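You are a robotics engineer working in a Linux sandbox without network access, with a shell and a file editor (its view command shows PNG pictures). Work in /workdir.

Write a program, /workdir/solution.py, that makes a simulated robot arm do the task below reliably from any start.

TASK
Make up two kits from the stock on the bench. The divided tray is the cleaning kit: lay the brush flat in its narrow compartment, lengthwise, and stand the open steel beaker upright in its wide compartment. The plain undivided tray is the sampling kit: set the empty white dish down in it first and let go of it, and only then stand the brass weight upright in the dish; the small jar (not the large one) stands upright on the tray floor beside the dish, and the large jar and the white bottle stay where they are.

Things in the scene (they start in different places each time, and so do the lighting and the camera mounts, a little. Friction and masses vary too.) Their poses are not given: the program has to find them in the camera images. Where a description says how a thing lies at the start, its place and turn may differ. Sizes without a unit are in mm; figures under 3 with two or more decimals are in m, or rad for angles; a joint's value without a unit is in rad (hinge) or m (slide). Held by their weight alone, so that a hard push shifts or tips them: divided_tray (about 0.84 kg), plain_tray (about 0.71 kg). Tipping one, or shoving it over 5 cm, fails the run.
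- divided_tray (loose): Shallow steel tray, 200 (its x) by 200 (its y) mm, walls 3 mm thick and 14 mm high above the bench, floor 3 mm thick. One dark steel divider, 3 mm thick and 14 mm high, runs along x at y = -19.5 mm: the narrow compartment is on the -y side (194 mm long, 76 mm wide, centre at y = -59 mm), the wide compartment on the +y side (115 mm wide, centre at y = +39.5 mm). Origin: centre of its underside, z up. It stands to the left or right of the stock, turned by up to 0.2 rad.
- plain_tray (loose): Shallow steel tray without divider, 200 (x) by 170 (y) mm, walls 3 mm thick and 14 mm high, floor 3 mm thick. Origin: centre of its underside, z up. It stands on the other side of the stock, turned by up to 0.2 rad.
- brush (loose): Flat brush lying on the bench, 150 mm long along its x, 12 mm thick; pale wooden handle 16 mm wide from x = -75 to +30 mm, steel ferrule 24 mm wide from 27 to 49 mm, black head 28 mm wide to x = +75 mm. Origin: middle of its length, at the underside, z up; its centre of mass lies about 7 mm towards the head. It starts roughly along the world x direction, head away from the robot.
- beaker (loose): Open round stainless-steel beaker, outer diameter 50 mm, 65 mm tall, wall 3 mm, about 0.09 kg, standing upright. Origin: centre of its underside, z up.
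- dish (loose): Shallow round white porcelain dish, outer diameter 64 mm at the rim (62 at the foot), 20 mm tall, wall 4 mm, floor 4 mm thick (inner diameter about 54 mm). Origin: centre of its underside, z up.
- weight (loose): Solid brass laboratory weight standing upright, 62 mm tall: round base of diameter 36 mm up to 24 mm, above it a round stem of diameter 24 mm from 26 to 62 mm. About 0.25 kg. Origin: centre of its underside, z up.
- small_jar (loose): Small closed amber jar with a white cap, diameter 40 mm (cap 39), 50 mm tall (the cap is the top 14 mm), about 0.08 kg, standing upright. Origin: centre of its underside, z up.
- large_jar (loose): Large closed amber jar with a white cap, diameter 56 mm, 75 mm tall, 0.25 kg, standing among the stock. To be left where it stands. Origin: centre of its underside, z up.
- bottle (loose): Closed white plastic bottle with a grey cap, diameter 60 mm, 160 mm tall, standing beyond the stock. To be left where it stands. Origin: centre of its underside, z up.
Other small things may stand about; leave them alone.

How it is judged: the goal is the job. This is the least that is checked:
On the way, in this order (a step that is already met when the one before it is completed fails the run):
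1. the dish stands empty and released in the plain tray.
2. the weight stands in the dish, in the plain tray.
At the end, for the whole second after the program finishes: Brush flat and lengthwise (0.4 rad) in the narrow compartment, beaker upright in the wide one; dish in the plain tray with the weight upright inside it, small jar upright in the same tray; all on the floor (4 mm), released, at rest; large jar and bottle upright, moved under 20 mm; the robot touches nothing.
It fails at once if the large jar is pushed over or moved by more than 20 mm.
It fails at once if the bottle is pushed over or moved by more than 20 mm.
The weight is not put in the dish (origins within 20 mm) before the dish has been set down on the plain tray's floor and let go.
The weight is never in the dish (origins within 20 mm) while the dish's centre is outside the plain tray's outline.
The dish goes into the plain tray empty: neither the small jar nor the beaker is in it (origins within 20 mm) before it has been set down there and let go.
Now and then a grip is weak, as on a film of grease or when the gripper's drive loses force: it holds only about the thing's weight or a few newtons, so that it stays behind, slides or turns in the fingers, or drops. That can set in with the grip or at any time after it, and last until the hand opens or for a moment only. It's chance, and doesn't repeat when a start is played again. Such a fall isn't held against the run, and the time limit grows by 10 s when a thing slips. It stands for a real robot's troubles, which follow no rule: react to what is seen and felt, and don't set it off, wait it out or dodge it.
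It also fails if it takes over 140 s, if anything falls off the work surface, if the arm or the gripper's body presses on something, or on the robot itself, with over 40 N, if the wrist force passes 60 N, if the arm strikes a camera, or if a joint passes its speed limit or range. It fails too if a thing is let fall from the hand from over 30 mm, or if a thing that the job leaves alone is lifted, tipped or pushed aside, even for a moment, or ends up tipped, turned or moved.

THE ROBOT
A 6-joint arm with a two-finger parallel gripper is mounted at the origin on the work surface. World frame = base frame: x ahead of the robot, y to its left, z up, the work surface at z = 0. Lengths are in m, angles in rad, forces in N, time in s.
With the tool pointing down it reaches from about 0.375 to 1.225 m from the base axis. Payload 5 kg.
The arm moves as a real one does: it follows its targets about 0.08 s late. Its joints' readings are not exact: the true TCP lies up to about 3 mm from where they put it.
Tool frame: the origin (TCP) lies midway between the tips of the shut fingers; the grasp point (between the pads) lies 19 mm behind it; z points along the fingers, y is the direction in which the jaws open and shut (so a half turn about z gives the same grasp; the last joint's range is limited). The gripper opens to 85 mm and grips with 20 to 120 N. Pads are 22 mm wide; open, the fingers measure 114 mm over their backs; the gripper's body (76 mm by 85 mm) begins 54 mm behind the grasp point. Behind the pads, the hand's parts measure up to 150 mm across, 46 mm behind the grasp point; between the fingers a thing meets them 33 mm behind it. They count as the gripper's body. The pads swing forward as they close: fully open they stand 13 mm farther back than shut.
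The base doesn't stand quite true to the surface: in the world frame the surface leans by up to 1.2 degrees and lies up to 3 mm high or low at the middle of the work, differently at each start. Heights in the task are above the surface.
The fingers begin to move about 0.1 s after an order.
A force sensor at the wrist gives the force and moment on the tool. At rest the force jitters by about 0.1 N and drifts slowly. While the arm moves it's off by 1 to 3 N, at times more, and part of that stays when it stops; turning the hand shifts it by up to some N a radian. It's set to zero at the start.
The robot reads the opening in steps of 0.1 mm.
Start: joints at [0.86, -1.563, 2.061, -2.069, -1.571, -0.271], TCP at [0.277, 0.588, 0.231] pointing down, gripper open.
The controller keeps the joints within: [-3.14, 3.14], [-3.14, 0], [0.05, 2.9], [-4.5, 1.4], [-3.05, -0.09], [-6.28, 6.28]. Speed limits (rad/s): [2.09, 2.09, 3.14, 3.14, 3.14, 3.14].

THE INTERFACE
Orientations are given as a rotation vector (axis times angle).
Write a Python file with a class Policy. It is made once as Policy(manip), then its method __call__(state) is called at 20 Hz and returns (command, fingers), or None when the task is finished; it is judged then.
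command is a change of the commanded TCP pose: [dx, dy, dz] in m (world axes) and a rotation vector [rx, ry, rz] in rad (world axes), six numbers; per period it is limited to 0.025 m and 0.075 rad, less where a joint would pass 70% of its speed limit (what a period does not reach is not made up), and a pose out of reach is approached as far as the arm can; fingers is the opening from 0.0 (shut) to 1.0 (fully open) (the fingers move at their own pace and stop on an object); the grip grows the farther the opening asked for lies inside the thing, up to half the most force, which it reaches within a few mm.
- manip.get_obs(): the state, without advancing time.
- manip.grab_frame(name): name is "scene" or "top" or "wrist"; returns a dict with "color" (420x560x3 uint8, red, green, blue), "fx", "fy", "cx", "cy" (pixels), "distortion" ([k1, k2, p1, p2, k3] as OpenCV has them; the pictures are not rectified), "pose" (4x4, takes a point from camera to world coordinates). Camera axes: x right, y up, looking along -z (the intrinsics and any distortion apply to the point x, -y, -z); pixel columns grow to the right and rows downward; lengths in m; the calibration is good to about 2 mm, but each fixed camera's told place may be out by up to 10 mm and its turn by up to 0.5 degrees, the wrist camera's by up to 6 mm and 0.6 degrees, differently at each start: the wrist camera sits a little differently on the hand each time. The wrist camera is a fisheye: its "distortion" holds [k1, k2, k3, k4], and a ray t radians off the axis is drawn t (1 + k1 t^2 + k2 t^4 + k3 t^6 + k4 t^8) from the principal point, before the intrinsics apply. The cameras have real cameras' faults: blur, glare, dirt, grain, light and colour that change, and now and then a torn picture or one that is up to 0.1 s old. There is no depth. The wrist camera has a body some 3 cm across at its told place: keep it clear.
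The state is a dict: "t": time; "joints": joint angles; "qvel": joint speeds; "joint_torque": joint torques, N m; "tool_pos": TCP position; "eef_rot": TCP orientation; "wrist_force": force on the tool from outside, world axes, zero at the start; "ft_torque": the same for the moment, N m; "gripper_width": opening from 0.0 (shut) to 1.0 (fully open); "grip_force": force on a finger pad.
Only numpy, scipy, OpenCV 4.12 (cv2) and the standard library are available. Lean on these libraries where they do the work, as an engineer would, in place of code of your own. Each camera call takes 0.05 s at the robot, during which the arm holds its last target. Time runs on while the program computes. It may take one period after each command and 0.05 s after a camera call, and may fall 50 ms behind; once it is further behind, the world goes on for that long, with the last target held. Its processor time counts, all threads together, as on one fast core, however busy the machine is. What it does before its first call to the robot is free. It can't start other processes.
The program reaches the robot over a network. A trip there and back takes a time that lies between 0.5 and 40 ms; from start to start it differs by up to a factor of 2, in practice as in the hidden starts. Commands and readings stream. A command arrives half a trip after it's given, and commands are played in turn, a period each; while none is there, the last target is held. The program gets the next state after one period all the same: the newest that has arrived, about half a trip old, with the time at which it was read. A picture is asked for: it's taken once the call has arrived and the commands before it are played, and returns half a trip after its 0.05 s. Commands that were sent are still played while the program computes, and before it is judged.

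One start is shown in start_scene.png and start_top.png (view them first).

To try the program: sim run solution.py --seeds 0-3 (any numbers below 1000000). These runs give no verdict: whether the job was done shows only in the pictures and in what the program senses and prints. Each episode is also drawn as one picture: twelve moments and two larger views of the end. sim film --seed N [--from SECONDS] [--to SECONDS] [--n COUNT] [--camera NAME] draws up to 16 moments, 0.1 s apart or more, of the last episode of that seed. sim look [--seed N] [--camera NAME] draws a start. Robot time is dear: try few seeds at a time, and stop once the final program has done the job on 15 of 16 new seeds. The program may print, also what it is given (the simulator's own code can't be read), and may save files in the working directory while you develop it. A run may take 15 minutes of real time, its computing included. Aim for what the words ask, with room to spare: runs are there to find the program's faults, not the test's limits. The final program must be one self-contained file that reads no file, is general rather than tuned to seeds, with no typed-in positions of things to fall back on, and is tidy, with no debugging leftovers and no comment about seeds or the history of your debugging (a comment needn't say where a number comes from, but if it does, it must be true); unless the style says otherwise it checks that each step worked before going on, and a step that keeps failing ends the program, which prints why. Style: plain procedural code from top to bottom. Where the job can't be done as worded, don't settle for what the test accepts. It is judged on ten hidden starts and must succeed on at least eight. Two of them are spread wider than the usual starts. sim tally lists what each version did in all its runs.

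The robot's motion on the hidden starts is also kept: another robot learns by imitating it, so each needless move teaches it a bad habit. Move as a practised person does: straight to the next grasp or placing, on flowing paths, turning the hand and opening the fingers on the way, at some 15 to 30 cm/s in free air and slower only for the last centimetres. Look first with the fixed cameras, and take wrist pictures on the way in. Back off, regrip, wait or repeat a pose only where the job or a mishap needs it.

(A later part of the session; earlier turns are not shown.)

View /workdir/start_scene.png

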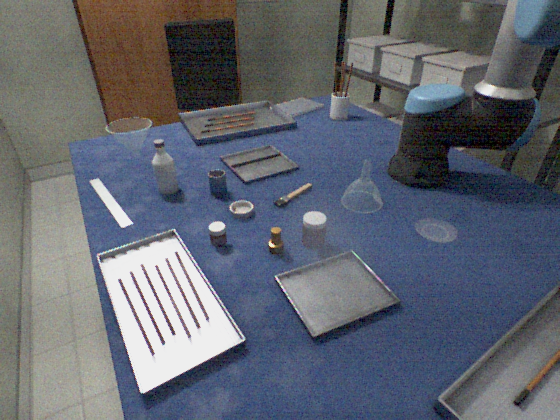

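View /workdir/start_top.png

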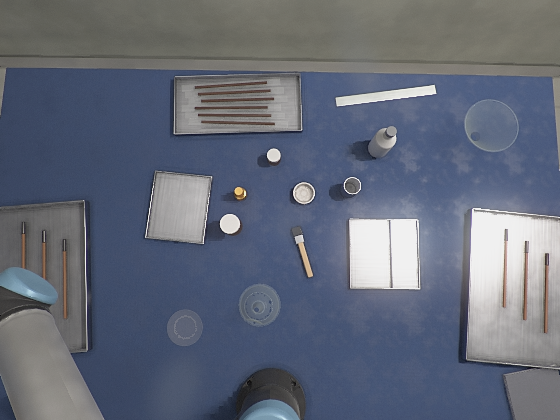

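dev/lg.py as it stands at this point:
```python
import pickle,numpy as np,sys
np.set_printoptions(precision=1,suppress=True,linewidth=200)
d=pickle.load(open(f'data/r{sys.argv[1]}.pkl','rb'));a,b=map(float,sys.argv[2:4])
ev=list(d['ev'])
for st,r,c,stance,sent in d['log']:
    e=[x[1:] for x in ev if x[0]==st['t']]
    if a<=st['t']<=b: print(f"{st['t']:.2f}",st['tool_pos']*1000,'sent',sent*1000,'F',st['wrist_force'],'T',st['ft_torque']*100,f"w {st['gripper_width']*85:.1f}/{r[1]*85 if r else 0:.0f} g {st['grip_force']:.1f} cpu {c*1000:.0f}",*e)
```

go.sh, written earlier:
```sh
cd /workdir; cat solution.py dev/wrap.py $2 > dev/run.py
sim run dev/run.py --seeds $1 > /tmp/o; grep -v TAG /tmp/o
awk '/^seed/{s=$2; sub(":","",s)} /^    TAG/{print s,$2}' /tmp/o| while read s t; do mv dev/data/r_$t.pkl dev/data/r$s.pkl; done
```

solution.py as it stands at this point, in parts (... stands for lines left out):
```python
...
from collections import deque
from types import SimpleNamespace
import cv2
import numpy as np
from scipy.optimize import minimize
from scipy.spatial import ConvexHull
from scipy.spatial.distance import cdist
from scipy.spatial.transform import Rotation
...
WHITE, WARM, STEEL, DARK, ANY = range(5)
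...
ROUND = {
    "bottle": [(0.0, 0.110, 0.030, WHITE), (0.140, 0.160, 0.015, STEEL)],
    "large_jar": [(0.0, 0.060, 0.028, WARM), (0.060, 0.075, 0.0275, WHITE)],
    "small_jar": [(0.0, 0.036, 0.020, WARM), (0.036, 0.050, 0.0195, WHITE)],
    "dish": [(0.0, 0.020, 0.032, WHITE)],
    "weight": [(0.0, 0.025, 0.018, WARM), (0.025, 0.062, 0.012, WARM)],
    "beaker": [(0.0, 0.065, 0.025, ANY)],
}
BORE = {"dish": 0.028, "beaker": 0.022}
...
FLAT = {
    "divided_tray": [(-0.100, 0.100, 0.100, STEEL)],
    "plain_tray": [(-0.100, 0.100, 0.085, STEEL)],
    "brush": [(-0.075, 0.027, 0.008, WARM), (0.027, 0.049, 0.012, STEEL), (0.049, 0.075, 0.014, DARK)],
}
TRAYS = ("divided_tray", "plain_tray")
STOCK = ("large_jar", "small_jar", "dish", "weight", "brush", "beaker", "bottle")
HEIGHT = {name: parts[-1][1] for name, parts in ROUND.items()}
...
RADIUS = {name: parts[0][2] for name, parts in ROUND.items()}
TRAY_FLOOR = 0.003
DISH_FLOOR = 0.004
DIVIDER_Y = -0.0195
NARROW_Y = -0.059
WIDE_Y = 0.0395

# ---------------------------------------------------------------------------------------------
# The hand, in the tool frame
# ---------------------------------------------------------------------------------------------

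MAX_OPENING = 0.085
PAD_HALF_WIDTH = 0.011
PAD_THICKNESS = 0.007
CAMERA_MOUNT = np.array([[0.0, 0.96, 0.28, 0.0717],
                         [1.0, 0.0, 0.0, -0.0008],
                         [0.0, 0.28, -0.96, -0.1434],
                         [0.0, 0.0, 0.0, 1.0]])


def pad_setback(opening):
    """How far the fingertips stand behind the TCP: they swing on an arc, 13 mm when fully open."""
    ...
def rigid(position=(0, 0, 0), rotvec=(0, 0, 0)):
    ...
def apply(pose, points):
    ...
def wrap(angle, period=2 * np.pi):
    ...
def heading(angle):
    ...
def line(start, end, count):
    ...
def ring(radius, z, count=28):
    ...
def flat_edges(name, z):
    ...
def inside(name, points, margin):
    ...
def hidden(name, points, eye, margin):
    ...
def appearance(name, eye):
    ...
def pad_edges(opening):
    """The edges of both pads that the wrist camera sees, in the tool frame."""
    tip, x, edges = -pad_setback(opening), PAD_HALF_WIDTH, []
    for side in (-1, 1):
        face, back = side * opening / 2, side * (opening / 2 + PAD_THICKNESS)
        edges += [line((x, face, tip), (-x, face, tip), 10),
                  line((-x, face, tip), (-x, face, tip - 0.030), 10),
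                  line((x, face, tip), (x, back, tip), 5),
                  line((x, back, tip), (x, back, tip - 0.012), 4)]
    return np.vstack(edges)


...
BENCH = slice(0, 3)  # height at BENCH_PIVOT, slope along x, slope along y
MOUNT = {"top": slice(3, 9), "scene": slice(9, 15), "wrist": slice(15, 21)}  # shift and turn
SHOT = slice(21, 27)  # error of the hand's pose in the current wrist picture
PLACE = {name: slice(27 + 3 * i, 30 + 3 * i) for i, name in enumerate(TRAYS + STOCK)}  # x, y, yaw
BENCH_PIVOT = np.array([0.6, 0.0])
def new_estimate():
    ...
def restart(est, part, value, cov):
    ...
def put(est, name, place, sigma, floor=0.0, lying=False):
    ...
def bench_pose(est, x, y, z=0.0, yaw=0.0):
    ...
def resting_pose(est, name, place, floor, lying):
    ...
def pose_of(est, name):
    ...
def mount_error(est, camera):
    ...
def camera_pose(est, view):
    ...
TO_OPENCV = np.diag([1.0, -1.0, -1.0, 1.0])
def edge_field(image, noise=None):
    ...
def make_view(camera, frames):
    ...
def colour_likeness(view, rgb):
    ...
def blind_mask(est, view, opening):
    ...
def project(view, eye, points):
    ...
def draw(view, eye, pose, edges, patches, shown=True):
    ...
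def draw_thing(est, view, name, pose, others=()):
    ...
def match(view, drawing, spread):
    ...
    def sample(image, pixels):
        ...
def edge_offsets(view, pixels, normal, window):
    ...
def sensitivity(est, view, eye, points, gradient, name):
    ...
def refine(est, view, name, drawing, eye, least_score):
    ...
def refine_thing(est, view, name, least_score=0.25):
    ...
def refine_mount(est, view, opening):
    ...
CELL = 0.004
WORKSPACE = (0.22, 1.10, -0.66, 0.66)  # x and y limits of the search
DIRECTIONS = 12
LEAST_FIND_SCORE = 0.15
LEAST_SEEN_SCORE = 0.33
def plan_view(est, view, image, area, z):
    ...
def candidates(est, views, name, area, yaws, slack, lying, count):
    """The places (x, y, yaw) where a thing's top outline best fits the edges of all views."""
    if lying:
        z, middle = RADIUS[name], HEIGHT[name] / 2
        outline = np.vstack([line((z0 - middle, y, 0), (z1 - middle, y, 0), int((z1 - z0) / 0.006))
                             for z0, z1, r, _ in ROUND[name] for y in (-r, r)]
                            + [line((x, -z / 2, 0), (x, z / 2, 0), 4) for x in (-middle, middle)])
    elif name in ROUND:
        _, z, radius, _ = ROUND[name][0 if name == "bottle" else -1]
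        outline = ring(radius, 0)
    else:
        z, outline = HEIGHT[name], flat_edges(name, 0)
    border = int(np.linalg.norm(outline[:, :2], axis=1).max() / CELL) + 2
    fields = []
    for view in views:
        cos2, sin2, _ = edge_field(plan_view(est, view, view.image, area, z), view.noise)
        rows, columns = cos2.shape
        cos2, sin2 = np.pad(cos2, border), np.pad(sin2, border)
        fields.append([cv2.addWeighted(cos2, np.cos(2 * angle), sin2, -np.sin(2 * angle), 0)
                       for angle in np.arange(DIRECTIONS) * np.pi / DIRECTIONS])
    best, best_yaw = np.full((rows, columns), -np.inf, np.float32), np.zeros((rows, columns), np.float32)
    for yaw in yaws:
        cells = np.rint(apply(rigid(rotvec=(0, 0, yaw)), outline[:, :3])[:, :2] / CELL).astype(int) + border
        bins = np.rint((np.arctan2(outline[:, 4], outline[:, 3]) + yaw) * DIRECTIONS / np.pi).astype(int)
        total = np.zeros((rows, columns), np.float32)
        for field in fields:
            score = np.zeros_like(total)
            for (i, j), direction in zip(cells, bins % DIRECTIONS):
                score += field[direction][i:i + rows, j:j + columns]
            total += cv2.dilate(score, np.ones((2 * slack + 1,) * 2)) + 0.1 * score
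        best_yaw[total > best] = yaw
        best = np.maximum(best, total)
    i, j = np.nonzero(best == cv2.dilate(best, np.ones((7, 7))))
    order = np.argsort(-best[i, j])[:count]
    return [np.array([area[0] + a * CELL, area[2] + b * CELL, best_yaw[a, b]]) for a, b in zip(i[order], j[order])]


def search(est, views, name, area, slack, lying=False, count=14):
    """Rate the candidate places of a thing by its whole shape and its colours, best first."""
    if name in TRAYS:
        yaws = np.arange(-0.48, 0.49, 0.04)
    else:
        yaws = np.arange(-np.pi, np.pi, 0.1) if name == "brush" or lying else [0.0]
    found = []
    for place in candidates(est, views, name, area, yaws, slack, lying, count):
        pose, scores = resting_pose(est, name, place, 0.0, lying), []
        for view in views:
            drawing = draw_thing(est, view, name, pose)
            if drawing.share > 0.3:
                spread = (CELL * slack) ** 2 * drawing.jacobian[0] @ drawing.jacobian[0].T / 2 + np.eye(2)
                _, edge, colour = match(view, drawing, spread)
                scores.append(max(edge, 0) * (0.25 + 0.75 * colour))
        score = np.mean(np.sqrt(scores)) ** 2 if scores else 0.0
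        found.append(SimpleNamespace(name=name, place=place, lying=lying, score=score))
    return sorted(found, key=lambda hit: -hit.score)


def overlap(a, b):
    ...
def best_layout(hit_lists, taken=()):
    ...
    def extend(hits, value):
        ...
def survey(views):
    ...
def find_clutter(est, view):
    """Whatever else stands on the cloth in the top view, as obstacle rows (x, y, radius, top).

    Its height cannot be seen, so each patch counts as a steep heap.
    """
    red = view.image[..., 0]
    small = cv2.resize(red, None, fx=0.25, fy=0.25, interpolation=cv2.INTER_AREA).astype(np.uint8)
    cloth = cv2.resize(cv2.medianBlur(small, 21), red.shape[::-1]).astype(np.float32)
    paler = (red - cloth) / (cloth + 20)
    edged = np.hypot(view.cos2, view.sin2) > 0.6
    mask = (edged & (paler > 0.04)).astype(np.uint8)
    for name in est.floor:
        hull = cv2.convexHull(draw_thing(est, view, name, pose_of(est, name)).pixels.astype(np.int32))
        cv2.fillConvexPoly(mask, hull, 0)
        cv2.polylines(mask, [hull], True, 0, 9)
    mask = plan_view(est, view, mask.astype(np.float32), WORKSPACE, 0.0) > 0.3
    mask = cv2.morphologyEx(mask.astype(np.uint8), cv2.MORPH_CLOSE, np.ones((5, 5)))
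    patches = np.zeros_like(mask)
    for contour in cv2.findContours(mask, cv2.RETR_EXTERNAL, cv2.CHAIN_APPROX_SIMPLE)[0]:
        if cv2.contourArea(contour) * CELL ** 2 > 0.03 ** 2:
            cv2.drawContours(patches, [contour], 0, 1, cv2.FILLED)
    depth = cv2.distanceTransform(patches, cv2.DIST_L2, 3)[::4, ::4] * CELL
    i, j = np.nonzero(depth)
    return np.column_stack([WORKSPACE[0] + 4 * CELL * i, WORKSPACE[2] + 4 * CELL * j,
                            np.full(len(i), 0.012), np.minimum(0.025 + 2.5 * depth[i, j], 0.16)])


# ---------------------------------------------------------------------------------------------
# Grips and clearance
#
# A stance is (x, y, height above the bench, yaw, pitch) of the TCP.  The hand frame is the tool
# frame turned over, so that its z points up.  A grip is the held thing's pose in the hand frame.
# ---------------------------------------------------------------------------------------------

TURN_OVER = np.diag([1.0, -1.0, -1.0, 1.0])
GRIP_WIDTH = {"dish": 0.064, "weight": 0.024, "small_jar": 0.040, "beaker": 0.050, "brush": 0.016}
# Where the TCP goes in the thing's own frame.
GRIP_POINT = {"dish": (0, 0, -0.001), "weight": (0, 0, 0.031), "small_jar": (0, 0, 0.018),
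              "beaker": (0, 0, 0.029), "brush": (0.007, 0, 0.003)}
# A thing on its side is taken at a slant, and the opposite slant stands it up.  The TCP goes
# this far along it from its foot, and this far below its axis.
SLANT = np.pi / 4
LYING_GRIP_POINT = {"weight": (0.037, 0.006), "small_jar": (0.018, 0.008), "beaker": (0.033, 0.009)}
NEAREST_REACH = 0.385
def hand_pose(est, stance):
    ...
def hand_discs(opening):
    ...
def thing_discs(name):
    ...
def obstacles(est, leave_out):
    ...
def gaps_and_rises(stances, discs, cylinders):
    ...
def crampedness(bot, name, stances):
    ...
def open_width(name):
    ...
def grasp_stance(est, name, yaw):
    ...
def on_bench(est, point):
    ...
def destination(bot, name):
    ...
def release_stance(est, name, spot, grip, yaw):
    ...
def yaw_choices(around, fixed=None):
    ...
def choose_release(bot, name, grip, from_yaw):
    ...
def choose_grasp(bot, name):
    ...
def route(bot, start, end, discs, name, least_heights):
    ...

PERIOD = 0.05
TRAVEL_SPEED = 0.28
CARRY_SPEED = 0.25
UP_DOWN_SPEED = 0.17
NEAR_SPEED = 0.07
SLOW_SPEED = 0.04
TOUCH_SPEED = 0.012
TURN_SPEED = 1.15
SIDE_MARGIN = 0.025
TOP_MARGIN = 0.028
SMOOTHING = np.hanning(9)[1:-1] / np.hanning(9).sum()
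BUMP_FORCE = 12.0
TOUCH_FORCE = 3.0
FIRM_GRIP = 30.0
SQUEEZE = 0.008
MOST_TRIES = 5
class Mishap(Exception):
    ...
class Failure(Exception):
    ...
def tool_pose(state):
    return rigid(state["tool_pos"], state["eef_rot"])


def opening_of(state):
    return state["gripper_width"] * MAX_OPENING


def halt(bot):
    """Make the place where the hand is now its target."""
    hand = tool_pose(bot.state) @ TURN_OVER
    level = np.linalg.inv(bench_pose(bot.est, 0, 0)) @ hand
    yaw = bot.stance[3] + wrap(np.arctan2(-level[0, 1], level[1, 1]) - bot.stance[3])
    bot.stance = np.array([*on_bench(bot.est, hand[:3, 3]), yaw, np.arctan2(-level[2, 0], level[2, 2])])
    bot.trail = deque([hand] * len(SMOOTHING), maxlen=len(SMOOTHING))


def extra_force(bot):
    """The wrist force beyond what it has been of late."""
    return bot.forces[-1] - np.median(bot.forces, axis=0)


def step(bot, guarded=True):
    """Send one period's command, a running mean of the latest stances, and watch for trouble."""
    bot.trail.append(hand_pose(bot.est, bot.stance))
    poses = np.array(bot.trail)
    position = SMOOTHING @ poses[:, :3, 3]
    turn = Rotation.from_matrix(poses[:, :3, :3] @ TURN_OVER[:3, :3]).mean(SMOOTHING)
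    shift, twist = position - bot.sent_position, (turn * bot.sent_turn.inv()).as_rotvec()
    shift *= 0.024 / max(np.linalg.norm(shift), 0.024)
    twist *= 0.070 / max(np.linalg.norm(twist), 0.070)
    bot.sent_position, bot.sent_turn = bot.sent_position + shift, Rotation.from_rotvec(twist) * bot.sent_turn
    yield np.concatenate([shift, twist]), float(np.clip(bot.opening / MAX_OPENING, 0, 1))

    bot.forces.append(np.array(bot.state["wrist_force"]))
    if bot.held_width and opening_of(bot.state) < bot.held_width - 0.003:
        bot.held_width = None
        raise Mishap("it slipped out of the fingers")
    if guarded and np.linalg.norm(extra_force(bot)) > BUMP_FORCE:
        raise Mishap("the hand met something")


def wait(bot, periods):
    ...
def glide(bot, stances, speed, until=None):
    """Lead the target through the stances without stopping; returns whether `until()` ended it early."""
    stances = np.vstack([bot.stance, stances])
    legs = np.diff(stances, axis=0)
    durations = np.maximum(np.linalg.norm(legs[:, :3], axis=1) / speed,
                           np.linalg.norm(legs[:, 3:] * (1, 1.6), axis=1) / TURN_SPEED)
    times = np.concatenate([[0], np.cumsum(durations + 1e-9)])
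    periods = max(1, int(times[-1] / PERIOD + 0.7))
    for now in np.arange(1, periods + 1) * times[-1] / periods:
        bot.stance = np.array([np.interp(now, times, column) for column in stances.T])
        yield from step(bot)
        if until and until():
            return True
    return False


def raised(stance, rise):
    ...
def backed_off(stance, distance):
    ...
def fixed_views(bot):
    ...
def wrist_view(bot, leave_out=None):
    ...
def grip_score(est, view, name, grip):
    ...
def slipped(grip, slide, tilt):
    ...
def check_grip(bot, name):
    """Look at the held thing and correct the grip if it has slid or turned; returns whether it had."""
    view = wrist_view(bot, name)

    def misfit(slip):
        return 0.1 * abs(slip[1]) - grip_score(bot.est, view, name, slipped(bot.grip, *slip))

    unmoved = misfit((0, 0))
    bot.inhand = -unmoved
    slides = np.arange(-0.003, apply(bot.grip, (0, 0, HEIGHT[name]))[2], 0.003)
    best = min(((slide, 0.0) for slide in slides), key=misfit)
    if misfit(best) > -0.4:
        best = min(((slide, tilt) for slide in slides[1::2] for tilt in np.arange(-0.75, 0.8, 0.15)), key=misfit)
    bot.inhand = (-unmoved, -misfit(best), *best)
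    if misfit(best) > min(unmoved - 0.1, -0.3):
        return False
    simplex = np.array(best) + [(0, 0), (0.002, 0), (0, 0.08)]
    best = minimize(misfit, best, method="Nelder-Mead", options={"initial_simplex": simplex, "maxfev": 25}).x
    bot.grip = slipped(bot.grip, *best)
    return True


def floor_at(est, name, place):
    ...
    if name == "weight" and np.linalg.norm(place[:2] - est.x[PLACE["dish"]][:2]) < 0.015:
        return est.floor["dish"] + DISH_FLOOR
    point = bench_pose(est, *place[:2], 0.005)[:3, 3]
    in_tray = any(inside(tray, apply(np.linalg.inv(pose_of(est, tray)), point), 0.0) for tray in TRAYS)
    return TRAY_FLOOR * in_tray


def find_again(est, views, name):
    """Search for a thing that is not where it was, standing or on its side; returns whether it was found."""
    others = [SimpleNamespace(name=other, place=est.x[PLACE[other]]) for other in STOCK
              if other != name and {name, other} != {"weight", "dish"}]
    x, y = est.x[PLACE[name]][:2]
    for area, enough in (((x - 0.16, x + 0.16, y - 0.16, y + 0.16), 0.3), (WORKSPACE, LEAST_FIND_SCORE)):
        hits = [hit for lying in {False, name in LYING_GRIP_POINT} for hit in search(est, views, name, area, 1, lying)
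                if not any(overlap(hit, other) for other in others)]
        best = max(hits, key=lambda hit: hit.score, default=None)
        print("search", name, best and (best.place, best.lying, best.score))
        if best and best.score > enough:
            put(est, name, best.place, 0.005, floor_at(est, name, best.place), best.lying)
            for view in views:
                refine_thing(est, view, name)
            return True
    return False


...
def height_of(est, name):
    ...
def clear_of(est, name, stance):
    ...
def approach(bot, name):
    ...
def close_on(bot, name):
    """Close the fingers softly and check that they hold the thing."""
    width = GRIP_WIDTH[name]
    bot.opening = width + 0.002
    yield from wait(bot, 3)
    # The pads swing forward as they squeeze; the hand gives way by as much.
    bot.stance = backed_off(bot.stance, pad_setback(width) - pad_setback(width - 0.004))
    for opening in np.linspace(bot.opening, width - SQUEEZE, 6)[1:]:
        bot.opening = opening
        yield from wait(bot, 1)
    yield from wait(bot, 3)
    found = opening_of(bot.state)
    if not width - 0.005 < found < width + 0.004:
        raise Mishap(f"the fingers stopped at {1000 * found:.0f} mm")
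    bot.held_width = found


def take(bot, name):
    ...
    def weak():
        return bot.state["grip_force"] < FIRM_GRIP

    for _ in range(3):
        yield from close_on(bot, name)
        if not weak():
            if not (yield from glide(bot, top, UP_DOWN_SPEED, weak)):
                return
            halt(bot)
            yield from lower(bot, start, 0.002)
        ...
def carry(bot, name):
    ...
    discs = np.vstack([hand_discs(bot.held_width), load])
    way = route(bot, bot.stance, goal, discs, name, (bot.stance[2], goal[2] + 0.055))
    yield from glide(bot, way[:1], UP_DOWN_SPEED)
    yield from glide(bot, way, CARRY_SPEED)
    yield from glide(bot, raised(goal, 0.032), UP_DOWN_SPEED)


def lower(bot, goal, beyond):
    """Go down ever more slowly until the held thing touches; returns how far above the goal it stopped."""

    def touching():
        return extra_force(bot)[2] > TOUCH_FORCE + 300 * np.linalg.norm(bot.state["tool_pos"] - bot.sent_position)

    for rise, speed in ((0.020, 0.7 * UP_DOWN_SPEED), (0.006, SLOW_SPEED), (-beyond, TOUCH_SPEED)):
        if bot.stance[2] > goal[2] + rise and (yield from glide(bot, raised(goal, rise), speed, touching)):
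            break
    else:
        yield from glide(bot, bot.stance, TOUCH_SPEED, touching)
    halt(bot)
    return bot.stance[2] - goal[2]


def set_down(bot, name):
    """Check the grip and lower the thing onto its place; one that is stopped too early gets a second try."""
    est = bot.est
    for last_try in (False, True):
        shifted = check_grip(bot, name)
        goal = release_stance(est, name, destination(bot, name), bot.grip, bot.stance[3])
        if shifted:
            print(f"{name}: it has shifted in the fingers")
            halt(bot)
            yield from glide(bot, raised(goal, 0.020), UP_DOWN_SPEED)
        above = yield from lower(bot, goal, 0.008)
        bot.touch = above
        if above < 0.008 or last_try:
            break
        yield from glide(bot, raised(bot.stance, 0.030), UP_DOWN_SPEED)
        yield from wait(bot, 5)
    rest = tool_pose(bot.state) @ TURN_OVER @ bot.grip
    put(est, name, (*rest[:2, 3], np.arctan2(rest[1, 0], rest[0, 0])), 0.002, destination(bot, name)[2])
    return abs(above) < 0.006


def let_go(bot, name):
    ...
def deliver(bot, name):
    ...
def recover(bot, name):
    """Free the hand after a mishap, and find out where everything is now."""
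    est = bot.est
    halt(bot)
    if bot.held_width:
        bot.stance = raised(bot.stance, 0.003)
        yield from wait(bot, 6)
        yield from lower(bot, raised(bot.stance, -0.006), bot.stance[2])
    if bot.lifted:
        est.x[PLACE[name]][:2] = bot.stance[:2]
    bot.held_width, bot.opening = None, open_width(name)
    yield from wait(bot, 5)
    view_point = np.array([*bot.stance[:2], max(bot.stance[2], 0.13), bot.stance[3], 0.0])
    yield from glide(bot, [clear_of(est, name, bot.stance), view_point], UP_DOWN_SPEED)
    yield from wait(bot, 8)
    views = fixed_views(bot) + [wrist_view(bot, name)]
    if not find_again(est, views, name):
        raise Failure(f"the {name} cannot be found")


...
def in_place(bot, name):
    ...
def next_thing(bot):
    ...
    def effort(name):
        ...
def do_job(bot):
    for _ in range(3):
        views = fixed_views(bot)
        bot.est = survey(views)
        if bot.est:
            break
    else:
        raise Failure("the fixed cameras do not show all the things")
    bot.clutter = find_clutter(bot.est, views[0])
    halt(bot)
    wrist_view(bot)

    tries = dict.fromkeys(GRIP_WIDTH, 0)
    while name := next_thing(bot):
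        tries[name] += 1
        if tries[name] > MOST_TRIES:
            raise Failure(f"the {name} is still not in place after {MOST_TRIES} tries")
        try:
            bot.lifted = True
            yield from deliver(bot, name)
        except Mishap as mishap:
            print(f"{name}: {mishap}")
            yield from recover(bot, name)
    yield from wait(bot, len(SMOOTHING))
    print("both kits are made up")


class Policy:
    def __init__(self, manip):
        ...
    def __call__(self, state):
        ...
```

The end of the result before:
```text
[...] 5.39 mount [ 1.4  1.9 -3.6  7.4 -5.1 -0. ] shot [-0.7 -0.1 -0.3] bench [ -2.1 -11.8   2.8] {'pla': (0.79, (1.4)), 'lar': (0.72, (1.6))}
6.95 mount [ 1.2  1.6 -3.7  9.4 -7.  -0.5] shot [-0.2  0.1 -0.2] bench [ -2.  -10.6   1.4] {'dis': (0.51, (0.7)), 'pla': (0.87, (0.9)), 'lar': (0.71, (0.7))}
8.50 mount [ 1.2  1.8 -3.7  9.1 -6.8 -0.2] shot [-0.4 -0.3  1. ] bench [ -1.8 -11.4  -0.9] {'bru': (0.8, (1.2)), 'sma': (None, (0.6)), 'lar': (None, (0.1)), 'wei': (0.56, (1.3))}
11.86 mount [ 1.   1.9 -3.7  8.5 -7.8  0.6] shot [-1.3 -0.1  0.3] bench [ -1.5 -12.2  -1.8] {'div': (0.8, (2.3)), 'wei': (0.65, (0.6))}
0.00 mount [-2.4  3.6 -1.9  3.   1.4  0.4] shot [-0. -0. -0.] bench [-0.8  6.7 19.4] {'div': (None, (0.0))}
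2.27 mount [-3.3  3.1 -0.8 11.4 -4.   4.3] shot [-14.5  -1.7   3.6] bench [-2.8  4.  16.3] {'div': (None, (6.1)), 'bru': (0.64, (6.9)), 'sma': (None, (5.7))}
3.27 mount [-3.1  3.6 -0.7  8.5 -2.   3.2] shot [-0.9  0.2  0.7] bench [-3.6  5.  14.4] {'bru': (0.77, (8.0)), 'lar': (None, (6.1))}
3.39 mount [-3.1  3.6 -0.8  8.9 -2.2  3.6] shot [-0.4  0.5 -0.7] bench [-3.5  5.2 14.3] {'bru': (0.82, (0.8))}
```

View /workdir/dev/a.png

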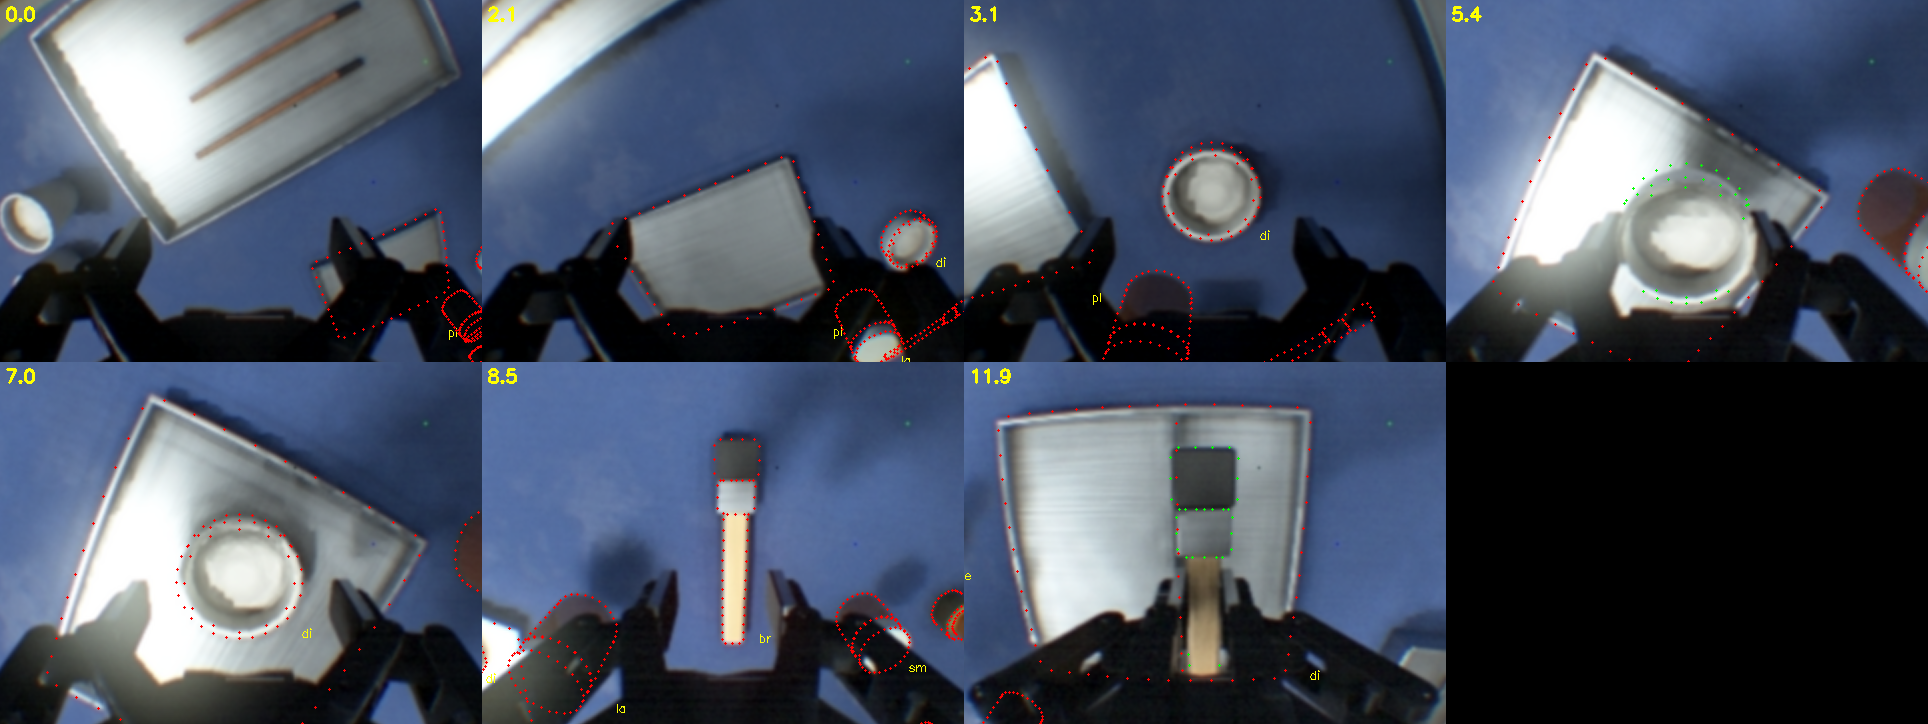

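```bash
cd /workdir/dev; python3 lg.py 1 12.2 13.3 | cut -c1-150; cat > touch.py <<'E'

def do_job(bot):
    views = fixed_views(bot); bot.est = survey(views); bot.clutter = find_clutter(bot.est, views[0]); halt(bot); wrist_view(bot)
    GRIP_POINT['brush']=(0.007,0,0.012); GRIP_POINT['dish']=(0,0,0.006)
    for name in ('brush','dish'):
        yield from approach(bot,name)
        yield from wait(bot,6)
        f0=bot.state['wrist_force'][2]
        g=bot.stance.copy(); g[2]=-0.02
        yield from glide(bot,g,0.01,lambda: bot.state['wrist_force'][2]-f0>1.5)
        halt(bot)
        print(name,'tip height at contact',round(1000*(bot.stance[2]+pad_setback(opening_of(bot.state))),1),'z',bot.state['tool_pos'],'mount',np.round(1000*bot.est.x[MOUNT['wrist']],1))
        yield from wait(bot,3)
        bot.forces.clear()
        yield from glide(bot,raised(bot.stance,0.05),0.15)
        wrist_view(bot)
E
bash go.sh 3-8 dev/touch.py | grep -v drawn
```

```text
12.21 [ 601.6 -412.1   30. ] sent [ 602.3 -412.6   21.4] F [-0.3  0.3 -0.4] T [-0.7 -3.6 -1.2] w 14.1/8 g 59.1 cpu 0
12.26 [ 601.9 -412.2   25.8] sent [ 602.3 -412.6   19.2] F [-0.3  0.8 -0.8] T [-1.2 -2.8 -0.6] w 14.1/8 g 59.1 cpu 1
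12.31 [ 602.1 -412.4   22.7] sent [ 602.3 -412.6   17.2] F [ 0.   0.  -0.8] T [-0.4 -4.8 -0.1] w 14.1/8 g 59.1 cpu 0
12.36 [ 602.2 -412.5   20.2] sent [ 602.3 -412.6   15.3] F [-0.1  0.  -0.6] T [-1.9 -3.  -0.7] w 14.1/8 g 59.1 cpu 0
12.41 [ 602.2 -412.5   18.1] sent [ 602.2 -412.6   13.5] F [-0.6 -0.2  0.1] T [-1.4 -2.4  0.2] w 14.1/8 g 59.1 cpu 0
12.46 [ 602.2 -412.6   16.2] sent [ 602.2 -412.6   12.1] F [-0.5  0.  -0.1] T [ 0.1 -2.7  0.7] w 14.1/8 g 59.1 cpu 0
12.51 [ 602.2 -412.6   14.4] sent [ 602.2 -412.6   10.9] F [-0.6  0.2  0.4] T [-0.7 -3.3 -0.1] w 14.1/8 g 59.1 cpu 1
12.56 [ 602.2 -412.6   12.8] sent [ 602.2 -412.6   10.1] F [ 0.  -0.  -0.3] T [-0.9 -3.6  0.3] w 14.1/8 g 59.1 cpu 0
12.61 [ 602.1 -412.6   11.5] sent [ 602.2 -412.6    9.5] F [-0.4  0.3 -0.3] T [ 0.1 -2.7 -0. ] w 14.1/8 g 59.1 cpu 0
12.66 [ 602.1 -412.6   10.5] sent [ 602.2 -412.6    8.9] F [-0.5 -0.  -0.1] T [-0.6 -3.5  0.1] w 14.1/8 g 59.1 cpu 0
12.71 [ 602.1 -412.6    9.8] sent [ 602.2 -412.6    8.3] F [-0.3 -0.2  0.3] T [ 0.1 -3.  -0.7] w 14.1/8 g 59.1 cpu 0
12.76 [ 602.1 -412.6    9.1] sent [ 602.2 -412.6    7.7] F [-0.6  0.2  0.1] T [-0.4 -3.3 -0.6] w 14.1/8 g 59.1 cpu 0
12.81 [ 602.2 -412.6    8.6] sent [ 602.2 -412.6    7.2] F [-0.4  0.2 -0.2] T [-0.6 -1.6  0.6] w 14.1/8 g 59.1 cpu 1
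12.86 [ 602.1 -412.6    8. ] sent [ 602.2 -412.6    6.6] F [-0.5  0.1 -0.2] T [-0.5 -2.8 -0.2] w 14.1/8 g 59.1 cpu 0
12.91 [ 602.1 -412.6    7.4] sent [ 602.2 -412.6    6. ] F [-0.1  0.1 -0.3] T [-1.2 -3.2  0.2] w 14.1/8 g 59.1 cpu 0
12.96 [ 602.1 -412.6    6.8] sent [ 602.1 -412.6    5.4] F [-0.2  0.1 -0. ] T [-0.7 -2.4  0.4] w 14.1/8 g 59.1 cpu 0
13.01 [ 602.1 -412.6    6.3] sent [ 602.1 -412.6    4.8] F [-0.4 -0.4 -0.1] T [-1.2 -3.3  0.6] w 14.1/8 g 59.1 cpu 0
13.06 [ 602.1 -412.6    5.7] sent [ 602.1 -412.6    4.2] F [-0.5 -0.1 -0.2] T [-0.6 -2.9  0.3] w 14.1/8 g 59.1 cpu 0
13.11 [ 602.3 -412.8    5.4] sent [ 602.3 -412.8    5.5] F [-2.7  2.4 14.6] T [58.4 66.8 -0.9] w 14.1/8 g 60.8 cpu 1 ('recover', 'brush')
13.16 [ 602.6 -413.2    5.4] sent [ 602.3 -412.8    5.9] F [-2.5  1.7 14.5] T [55.7 63.8 -0.1] w 14.1/8 g 60.8 cpu 0
13.21 [ 602.5 -413.1    5.6] sent [ 602.3 -412.8    6.5] F [-0.4 -0.   0.3] T [-0.4 -2.4 -0.1] w 14.1/8 g 59.1 cpu 0
13.26 [ 602.3 -412.9    5.8] sent [ 602.3 -412.8    7.3] F [-0.3  0.3 -0.6] T [ 0.1 -1.9 -0.6] w 14.1/8 g 59.1 cpu 1
seed 3: ran (8.11 s, 0.53 s of it while the program computed)
  peaks (forces smoothed over 0.04 s; joint_speed as a share of its limit): {'wrist_N': 25.64, 'joint_speed': 0.29}
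  printed:
    giving up: the hand met something
seed 4: ran (11.8 s, 0.55 s of it while the program computed)
  peaks (forces smoothed over 0.04 s; joint_speed as a share of its limit): {'wrist_N': 14.66, 'joint_speed': 0.23}
  printed:
    brush tip height at contact 4.4 z [0.64708786 0.10166134 0.00134068] mount [-1.9 -2.   0.   3.2 -0.4 -2.4]
    dish tip height at contact 4.0 z [ 0.59303204  0.22457246 -0.00985731] mount [-1.7 -2.2  0.2  4.6  0.6 -3.2]
seed 5: ran (14.17 s, 0.53 s of it while the program computed)
  peaks (forces smoothed over 0.04 s; joint_speed as a share of its limit): {'wrist_N': 26.36, 'joint_speed': 0.34}
  printed:
    brush tip height at contact 1.4 z [ 0.62570102 -0.25290743 -0.00483828] mount [-2.7 -4.1 -1.5  1.8  4.7  1.9]
    giving up: the hand met something
seed 6: ran (12.97 s, 0.52 s of it while the program computed)
  peaks (forces smoothed over 0.04 s; joint_speed as a share of its limit): {'wrist_N': 14.07, 'joint_speed': 0.26}
  printed:
    brush tip height at contact 2.9 z [ 0.60427757 -0.02362746  0.0010196 ] mount [-4.2  1.6 -6.3  6.8 -4.7  3.4]
    dish tip height at contact 4.0 z [ 0.62352632 -0.26708038 -0.01064789] mount [-4.4  1.2 -6.8  8.4 -5.4  1.6]
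seed 7: ran (8.06 s, 0.57 s of it while the program computed)
  peaks (forces smoothed over 0.04 s; joint_speed as a share of its limit): {'wrist_N': 24.5, 'joint_speed': 0.29}
  printed:
    giving up: the hand met something
seed 8: ran (13.01 s, 0.53 s of it while the program computed)
  peaks (forces smoothed over 0.04 s; joint_speed as a share of its limit): {'wrist_N': 35.6, 'joint_speed': 0.25}
  printed:
    brush tip height at contact -1.1 z [ 0.67900665 -0.103146   -0.00080053] mount [-0.7  1.4 -2.9  7.7 -4.   9. ]
    giving up: the hand met something
6 run
```

```bash
cd /workdir/dev; cat > tc.py <<'E'
import sys;sys.path.insert(0,'..')
import pickle,numpy as np
import solution as V
np.set_printoptions(precision=1,suppress=True,linewidth=200)
for s in sys.argv[1:]:
    d=pickle.load(open(f'data/r{s}.pkl','rb')); last=-9
    for i,(st,r,c,stance,sent) in enumerate(d['log']):
        if st['wrist_force'][2]>3.5 and st['t']>last+2:
            last=st['t']; vs=[v for v in d['vs'] if v['t']<last][-1]
            est=V.new_estimate(); est.x=vs['est']['x']
            print(s,round(last,2),'tip h',round(1000*(V.on_bench(est,st['tool_pos'])[2]+V.pad_setback(V.opening_of(st))),1),'w',round(85*st['gripper_width']),'F',np.array([l[0]['wrist_force'][2] for l in d['log'][i-1:i+3]]),'v',round(1000*(d['log'][i-2][0]['tool_pos'][2]-d['log'][i-1][0]['tool_pos'][2])/.05),'mz',est.x[17]*1000, est.x[:3]*1000,np.sqrt(0))
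E
python3 tc.py 3 4 5 6 7 8
```

```text
3 6.7 tip h 1.4 w 44 F [-0.1 11.4] v 10 mz -1.975546114884024 [ 0.1  4.3 11.2] 0.0
4 5.68 tip h 4.1 w 44 F [ 1.9 10.5  3.2  1.3] v 10 mz 0.037745171131236585 [ -0.5 -14.2   2. ] 0.0
4 9.84 tip h 4.0 w 85 F [ 0.1  9.2 17.   7.7] v 10 mz 0.19689591826834238 [ -0.6 -14.9  -0.8] 0.0
5 6.91 tip h 1.4 w 44 F [-0.2  8.2 12.7  6.2] v 10 mz -1.4846496586633755 [ -1.9 -11.6   7.8] 0.0
5 12.76 tip h 1.1 w 85 F [ 1.4 15.2] v 10 mz -1.5162401478099166 [ -2.  -12.1  11. ] 0.0
6 5.95 tip h 2.9 w 44 F [-0.   7.6 16.6  7.4] v 10 mz -6.258026672060536 [  0.5 -11.    8.8] 0.0
6 11.01 tip h 4.0 w 85 F [ 0.3  6.1 10.7  5.4] v 10 mz -6.834226970176589 [ 0.8 -9.7  7.4] 0.0
7 6.65 tip h 2.5 w 44 F [ 0.5 11.9] v 10 mz -3.9406694883561038 [ 0.5  1.6 11. ] 0.0
8 6.83 tip h -1.4 w 44 F [ 2.8 10.6  4.5  2.1] v 10 mz -2.8886543230297375 [  0.5   7.3 -12.1] 0.0
8 11.59 tip h 1.1 w 85 F [ 0.  13.9] v 10 mz -3.1239904408703603 [-0.1  3.5 -9.6] 0.0
```

```bash
cd /workdir; cat > dev/ed.py <<'E'
def edit(pairs,p='/workdir/solution.py'):
    s=open(p).read()
    for a,b in pairs:
        assert s.count(a)==1,(s.count(a),a)
        s=s.replace(a,b)
    open(p,'w').write(s)
def between(a,b,new,p='/workdir/solution.py'):
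    s=open(p).read(); i=s.index(a); j=s.index(b,i+1); open(p,'w').write(s[:i]+new+s[j:])
E
cd dev; python3 - <<'E'
from ed import *
edit([("PAD_THICKNESS = 0.007\n","PAD_THICKNESS = 0.007\nPAD_BLUR = 0.0006  # the pads' faces look this much farther out than they are\n"),
("side * opening / 2, side * (opening / 2 + PAD_THICKNESS)","side * (opening / 2 + PAD_BLUR), side * (opening / 2 + PAD_THICKNESS)"),
('"dish": (0, 0, -0.001)','"dish": (0, 0, 0.001)'),('(0.007, 0, 0.003)','(0.007, 0, 0.0048)'),
("TOUCH_SPEED = 0.012","TOUCH_SPEED = 0.011"),
('''for column in stances.T])
        yield from step(bot)''','''for column in stances.T])
        yield from step(bot, guarded=until is None)'''),
("def step(bot, guarded=True)","def step(bot, guarded)"),
('''        bot.opening = opening
        yield from wait(bot, 1)
''','''        bot.opening = opening
        yield from wait(bot, 1)
        if extra_force(bot)[2] > BUMP_FORCE:
            bot.stance = raised(bot.stance, 0.001)
'''),
("    if misfit(best) > min(unmoved - 0.1, -0.3):\n","    if misfit(best) > min(unmoved - 0.1, -0.3) or (best[0] < 0.004 and abs(best[1]) < 0.1):\n"),
("def find_again(est, views, name):","def find_again(est, views, name, near):"),
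('''    x, y = est.x[PLACE[name]][:2]
    for area, enough in (((x - 0.16, x + 0.16, y - 0.16, y + 0.16), 0.3), (WORKSPACE, LEAST_FIND_SCORE)):
        hits = [hit for lying in {False, name in LYING_GRIP_POINT} for hit in search(est, views, name, area, 1, lying)
''','''    close_by = (near[0] - 0.16, near[0] + 0.16, near[1] - 0.16, near[1] + 0.16)
    # Close to the hand the arm is in the top camera's way.
    side_views = [view for view in views if view.camera != "top"]
    for area, looks, enough in ((close_by, side_views, 0.3), (WORKSPACE, views, LEAST_FIND_SCORE)):
        hits = [hit for lying in {False, name in LYING_GRIP_POINT} for hit in search(est, looks, name, area, 1, lying)
'''),
('''            for view in views:
                refine_thing(est, view, name)
''','''            for view in looks:
                refine_thing(est, view, name, LEAST_SEEN_SCORE)
'''),
('''    if bot.lifted:
        est.x[PLACE[name]][:2] = bot.stance[:2]
''',''),("find_again(est, views, name):\n        raise","find_again(est, views, name, bot.stance):\n        raise"),("            bot.lifted = True\n",""),
("yield from lower(bot, start, 0.002)","yield from lower(bot, start, 0.004, 0.0)"),
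("above = yield from lower(bot, goal, 0.008)","above = yield from lower(bot, goal, 0.014 if shifted else 0.006, 0.008)"),
("raised(goal, 0.020), UP_DOWN_SPEED)","raised(goal, 0.028), UP_DOWN_SPEED)"),
("yield from lower(bot, raised(bot.stance, -0.006), bot.stance[2])","yield from lower(bot, raised(bot.stance, -0.006), 0.006, bot.stance[2])"),
])
between("def lower(","def set_down",'''def lower(bot, goal, early, late):
    """Go down ever more slowly until the held thing touches, which may be this early or this late.

    Returns how far above the goal it stopped.
    """
    def touching():
        # The force reading is the less exact the faster the arm moves.
        lag = np.linalg.norm(bot.state["tool_pos"] - bot.sent_position)
        return extra_force(bot)[2] > TOUCH_FORCE + 200 * lag

    for rise, speed in ((early + 0.013, 0.7 * UP_DOWN_SPEED), (early, SLOW_SPEED), (-late - 0.002, TOUCH_SPEED)):
        if bot.stance[2] > goal[2] + rise and (yield from glide(bot, raised(goal, rise), speed, touching)):
            break
    halt(bot, rise=0.0004)
    return bot.stance[2] - goal[2]


''')
edit([('''def halt(bot):
    """Make the place where the hand is now its target."""
    hand = tool_pose(bot.state) @ TURN_OVER
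''','''def halt(bot, rise=0.0):
    """Make the place where the hand is now, or just above it, its target."""
    hand = rigid((0, 0, rise)) @ tool_pose(bot.state) @ TURN_OVER
''')])
E
bash go.sh 1-4 | grep -v drawn
```

```text
seed 1: ran (38.29 s, 0.54 s of it while the program computed)
  peaks (forces smoothed over 0.04 s; joint_speed as a share of its limit): {'wrist_N': 21.07, 'joint_speed': 0.41}
  printed:
    4.2 dish w=60.9 F=65 fz=0.0
    7.3 done dish {'inhand': array([0.3692, 0.4082, 0.003 , 0.    ]), 'touch': np.float64(0.0003), 'after': np.float64(0.5512)}
    9.8 brush w=13.9 F=59 fz=2.7
    13.9 done brush {'inhand': array([0.7755, 0.7755, 0.    , 0.    ]), 'touch': np.float64(0.0006), 'after': np.float64(0.689)}
    16.4 weight w=21.8 F=59 fz=0.1
    weight: the grip is weak, taking it afresh
    18.0 weight w=21.8 F=58 fz=5.3
    22.4 done weight {'inhand': array([0.5004, 0.5004, 0.    , 0.    ]), 'touch': np.float64(0.0012), 'after': np.float64(0.472)}
    25.5 small_jar w=37.1 F=60 fz=-0.8
    29.6 done small_jar {'inhand': array([0.6678, 0.6678, 0.    , 0.    ]), 'touch': np.float64(0.0014), 'after': np.float64(0.5405)}
    33.2 beaker w=48.7 F=62 fz=-0.8
    36.5 done beaker {'inhand': array([0.5242, 0.5242, 0.    , 0.    ]), 'touch': np.float64(0.0017), 'after': np.float64(0.5359)}
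    both kits are made up
seed 2: ran (37.17 s, 0.57 s of it while the program computed)
  peaks (forces smoothed over 0.04 s; joint_speed as a share of its limit): {'wrist_N': 45.71, 'joint_speed': 0.31}
  printed:
    4.4 brush w=14.2 F=60 fz=6.0
    7.8 done brush {'inhand': array([ 0.5887,  0.6197, -0.003 ,  0.    ]), 'touch': np.float64(-0.0001), 'after': np.float64(0.6851)}
    10.7 dish w=60.1 F=65 fz=-0.8
    13.9 done dish {'inhand': array([0.5616, 0.5616, 0.    , 0.    ]), 'touch': np.float64(0.0014), 'after': np.float64(0.6377)}
    16.1 weight w=21.8 F=59 fz=0.0
    19.2 done weight {'inhand': array([0.4754, 0.4754, 0.    , 0.    ]), 'touch': np.float64(0.0006), 'after': np.float64(0.5411)}
    22.0 beaker w=47.9 F=44 fz=-0.9
    beaker: the grip is weak, taking it afresh
    23.4 beaker w=47.8 F=62 fz=-0.9
    28.2 done beaker {'inhand': array([ 0.4018,  0.4689, -0.003 ,  0.    ]), 'touch': np.float64(0.0023), 'after': np.float64(0.4796)}
    30.7 small_jar w=37.1 F=60 fz=-0.5
    35.3 done small_jar {'inhand': array([0.6872, 0.6872, 0.    , 0.    ]), 'touch': np.float64(-0.0014), 'after': np.float64(0.6326)}
    both kits are made up
seed 3: ran (37.43 s, 0.51 s of it while the program computed)
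  peaks (forces smoothed over 0.04 s; joint_speed as a share of its limit): {'wrist_N': 19.84, 'joint_speed': 0.48}
  printed:
    4.2 dish w=60.9 F=65 fz=-1.3
    7.3 done dish {'inhand': array([0.6517, 0.6982, 0.003 , 0.    ]), 'touch': np.float64(0.0013), 'after': np.float64(0.6543)}
    10.1 weight w=21.8 F=77 fz=1.0
    14.3 done weight {'inhand': array([0.7403, 0.7403, 0.    , 0.    ]), 'touch': np.float64(-0.0032), 'after': np.float64(0.6219)}
    17.2 beaker w=47.8 F=62 fz=-1.0
    21.3 done beaker {'inhand': array([ 0.5769,  0.658 , -0.003 ,  0.    ]), 'touch': np.float64(0.0017), 'after': np.float64(0.6103)}
    23.4 brush w=14.2 F=61 fz=7.3
    26.6 done brush {'inhand': array([0.6642, 0.6642, 0.    , 0.    ]), 'touch': np.float64(0.0019), 'after': np.float64(0.7227)}
    29.8 small_jar w=37.1 F=60 fz=0.7
    small_jar: the grip is weak, taking it afresh
    31.0 small_jar w=37.1 F=60 fz=-0.2
    35.6 done small_jar {'inhand': array([0.7995, 0.7995, 0.    , 0.    ]), 'touch': np.float64(-0.0022), 'after': np.float64(0.7449)}
    both kits are made up
seed 4: ran (40.3 s, 0.51 s of it while the program computed)
  peaks (forces smoothed over 0.04 s; joint_speed as a share of its limit): {'wrist_N': 21.73, 'joint_speed': 0.27}
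  printed:
    4.2 dish w=61.3 F=65 fz=-0.1
    8.7 done dish {'inhand': array([ 0.3561,  0.4104, -0.003 ,  0.    ]), 'touch': np.float64(0.0062), 'after': np.float64(0.5033)}
    11.1 beaker w=49.1 F=62 fz=-1.1
    16.7 done beaker {'inhand': array([ 0.6135,  0.6256, -0.003 ,  0.    ]), 'touch': np.float64(-0.0039), 'after': np.float64(0.4596)}
    19.6 weight w=21.8 F=59 fz=0.2
    weight: it has shifted in the fingers
    25.0 done weight {'inhand': array([0.5075, 0.6137, 0.006 , 0.    ]), 'touch': np.float64(-0.0013), 'after': np.float64(0.4885)}
    27.8 small_jar w=37.1 F=60 fz=-0.4
    31.4 done small_jar {'inhand': array([0.6966, 0.7011, 0.003 , 0.    ]), 'touch': np.float64(0.0041), 'after': np.float64(0.4586)}
    34.9 brush w=14.1 F=59 fz=1.7
    38.5 done brush {'inhand': array([0.7147, 0.7316, 0.006 , 0.    ]), 'touch': np.float64(0.0004), 'after': np.float64(0.6412)}
    both kits are made up
4 run
```

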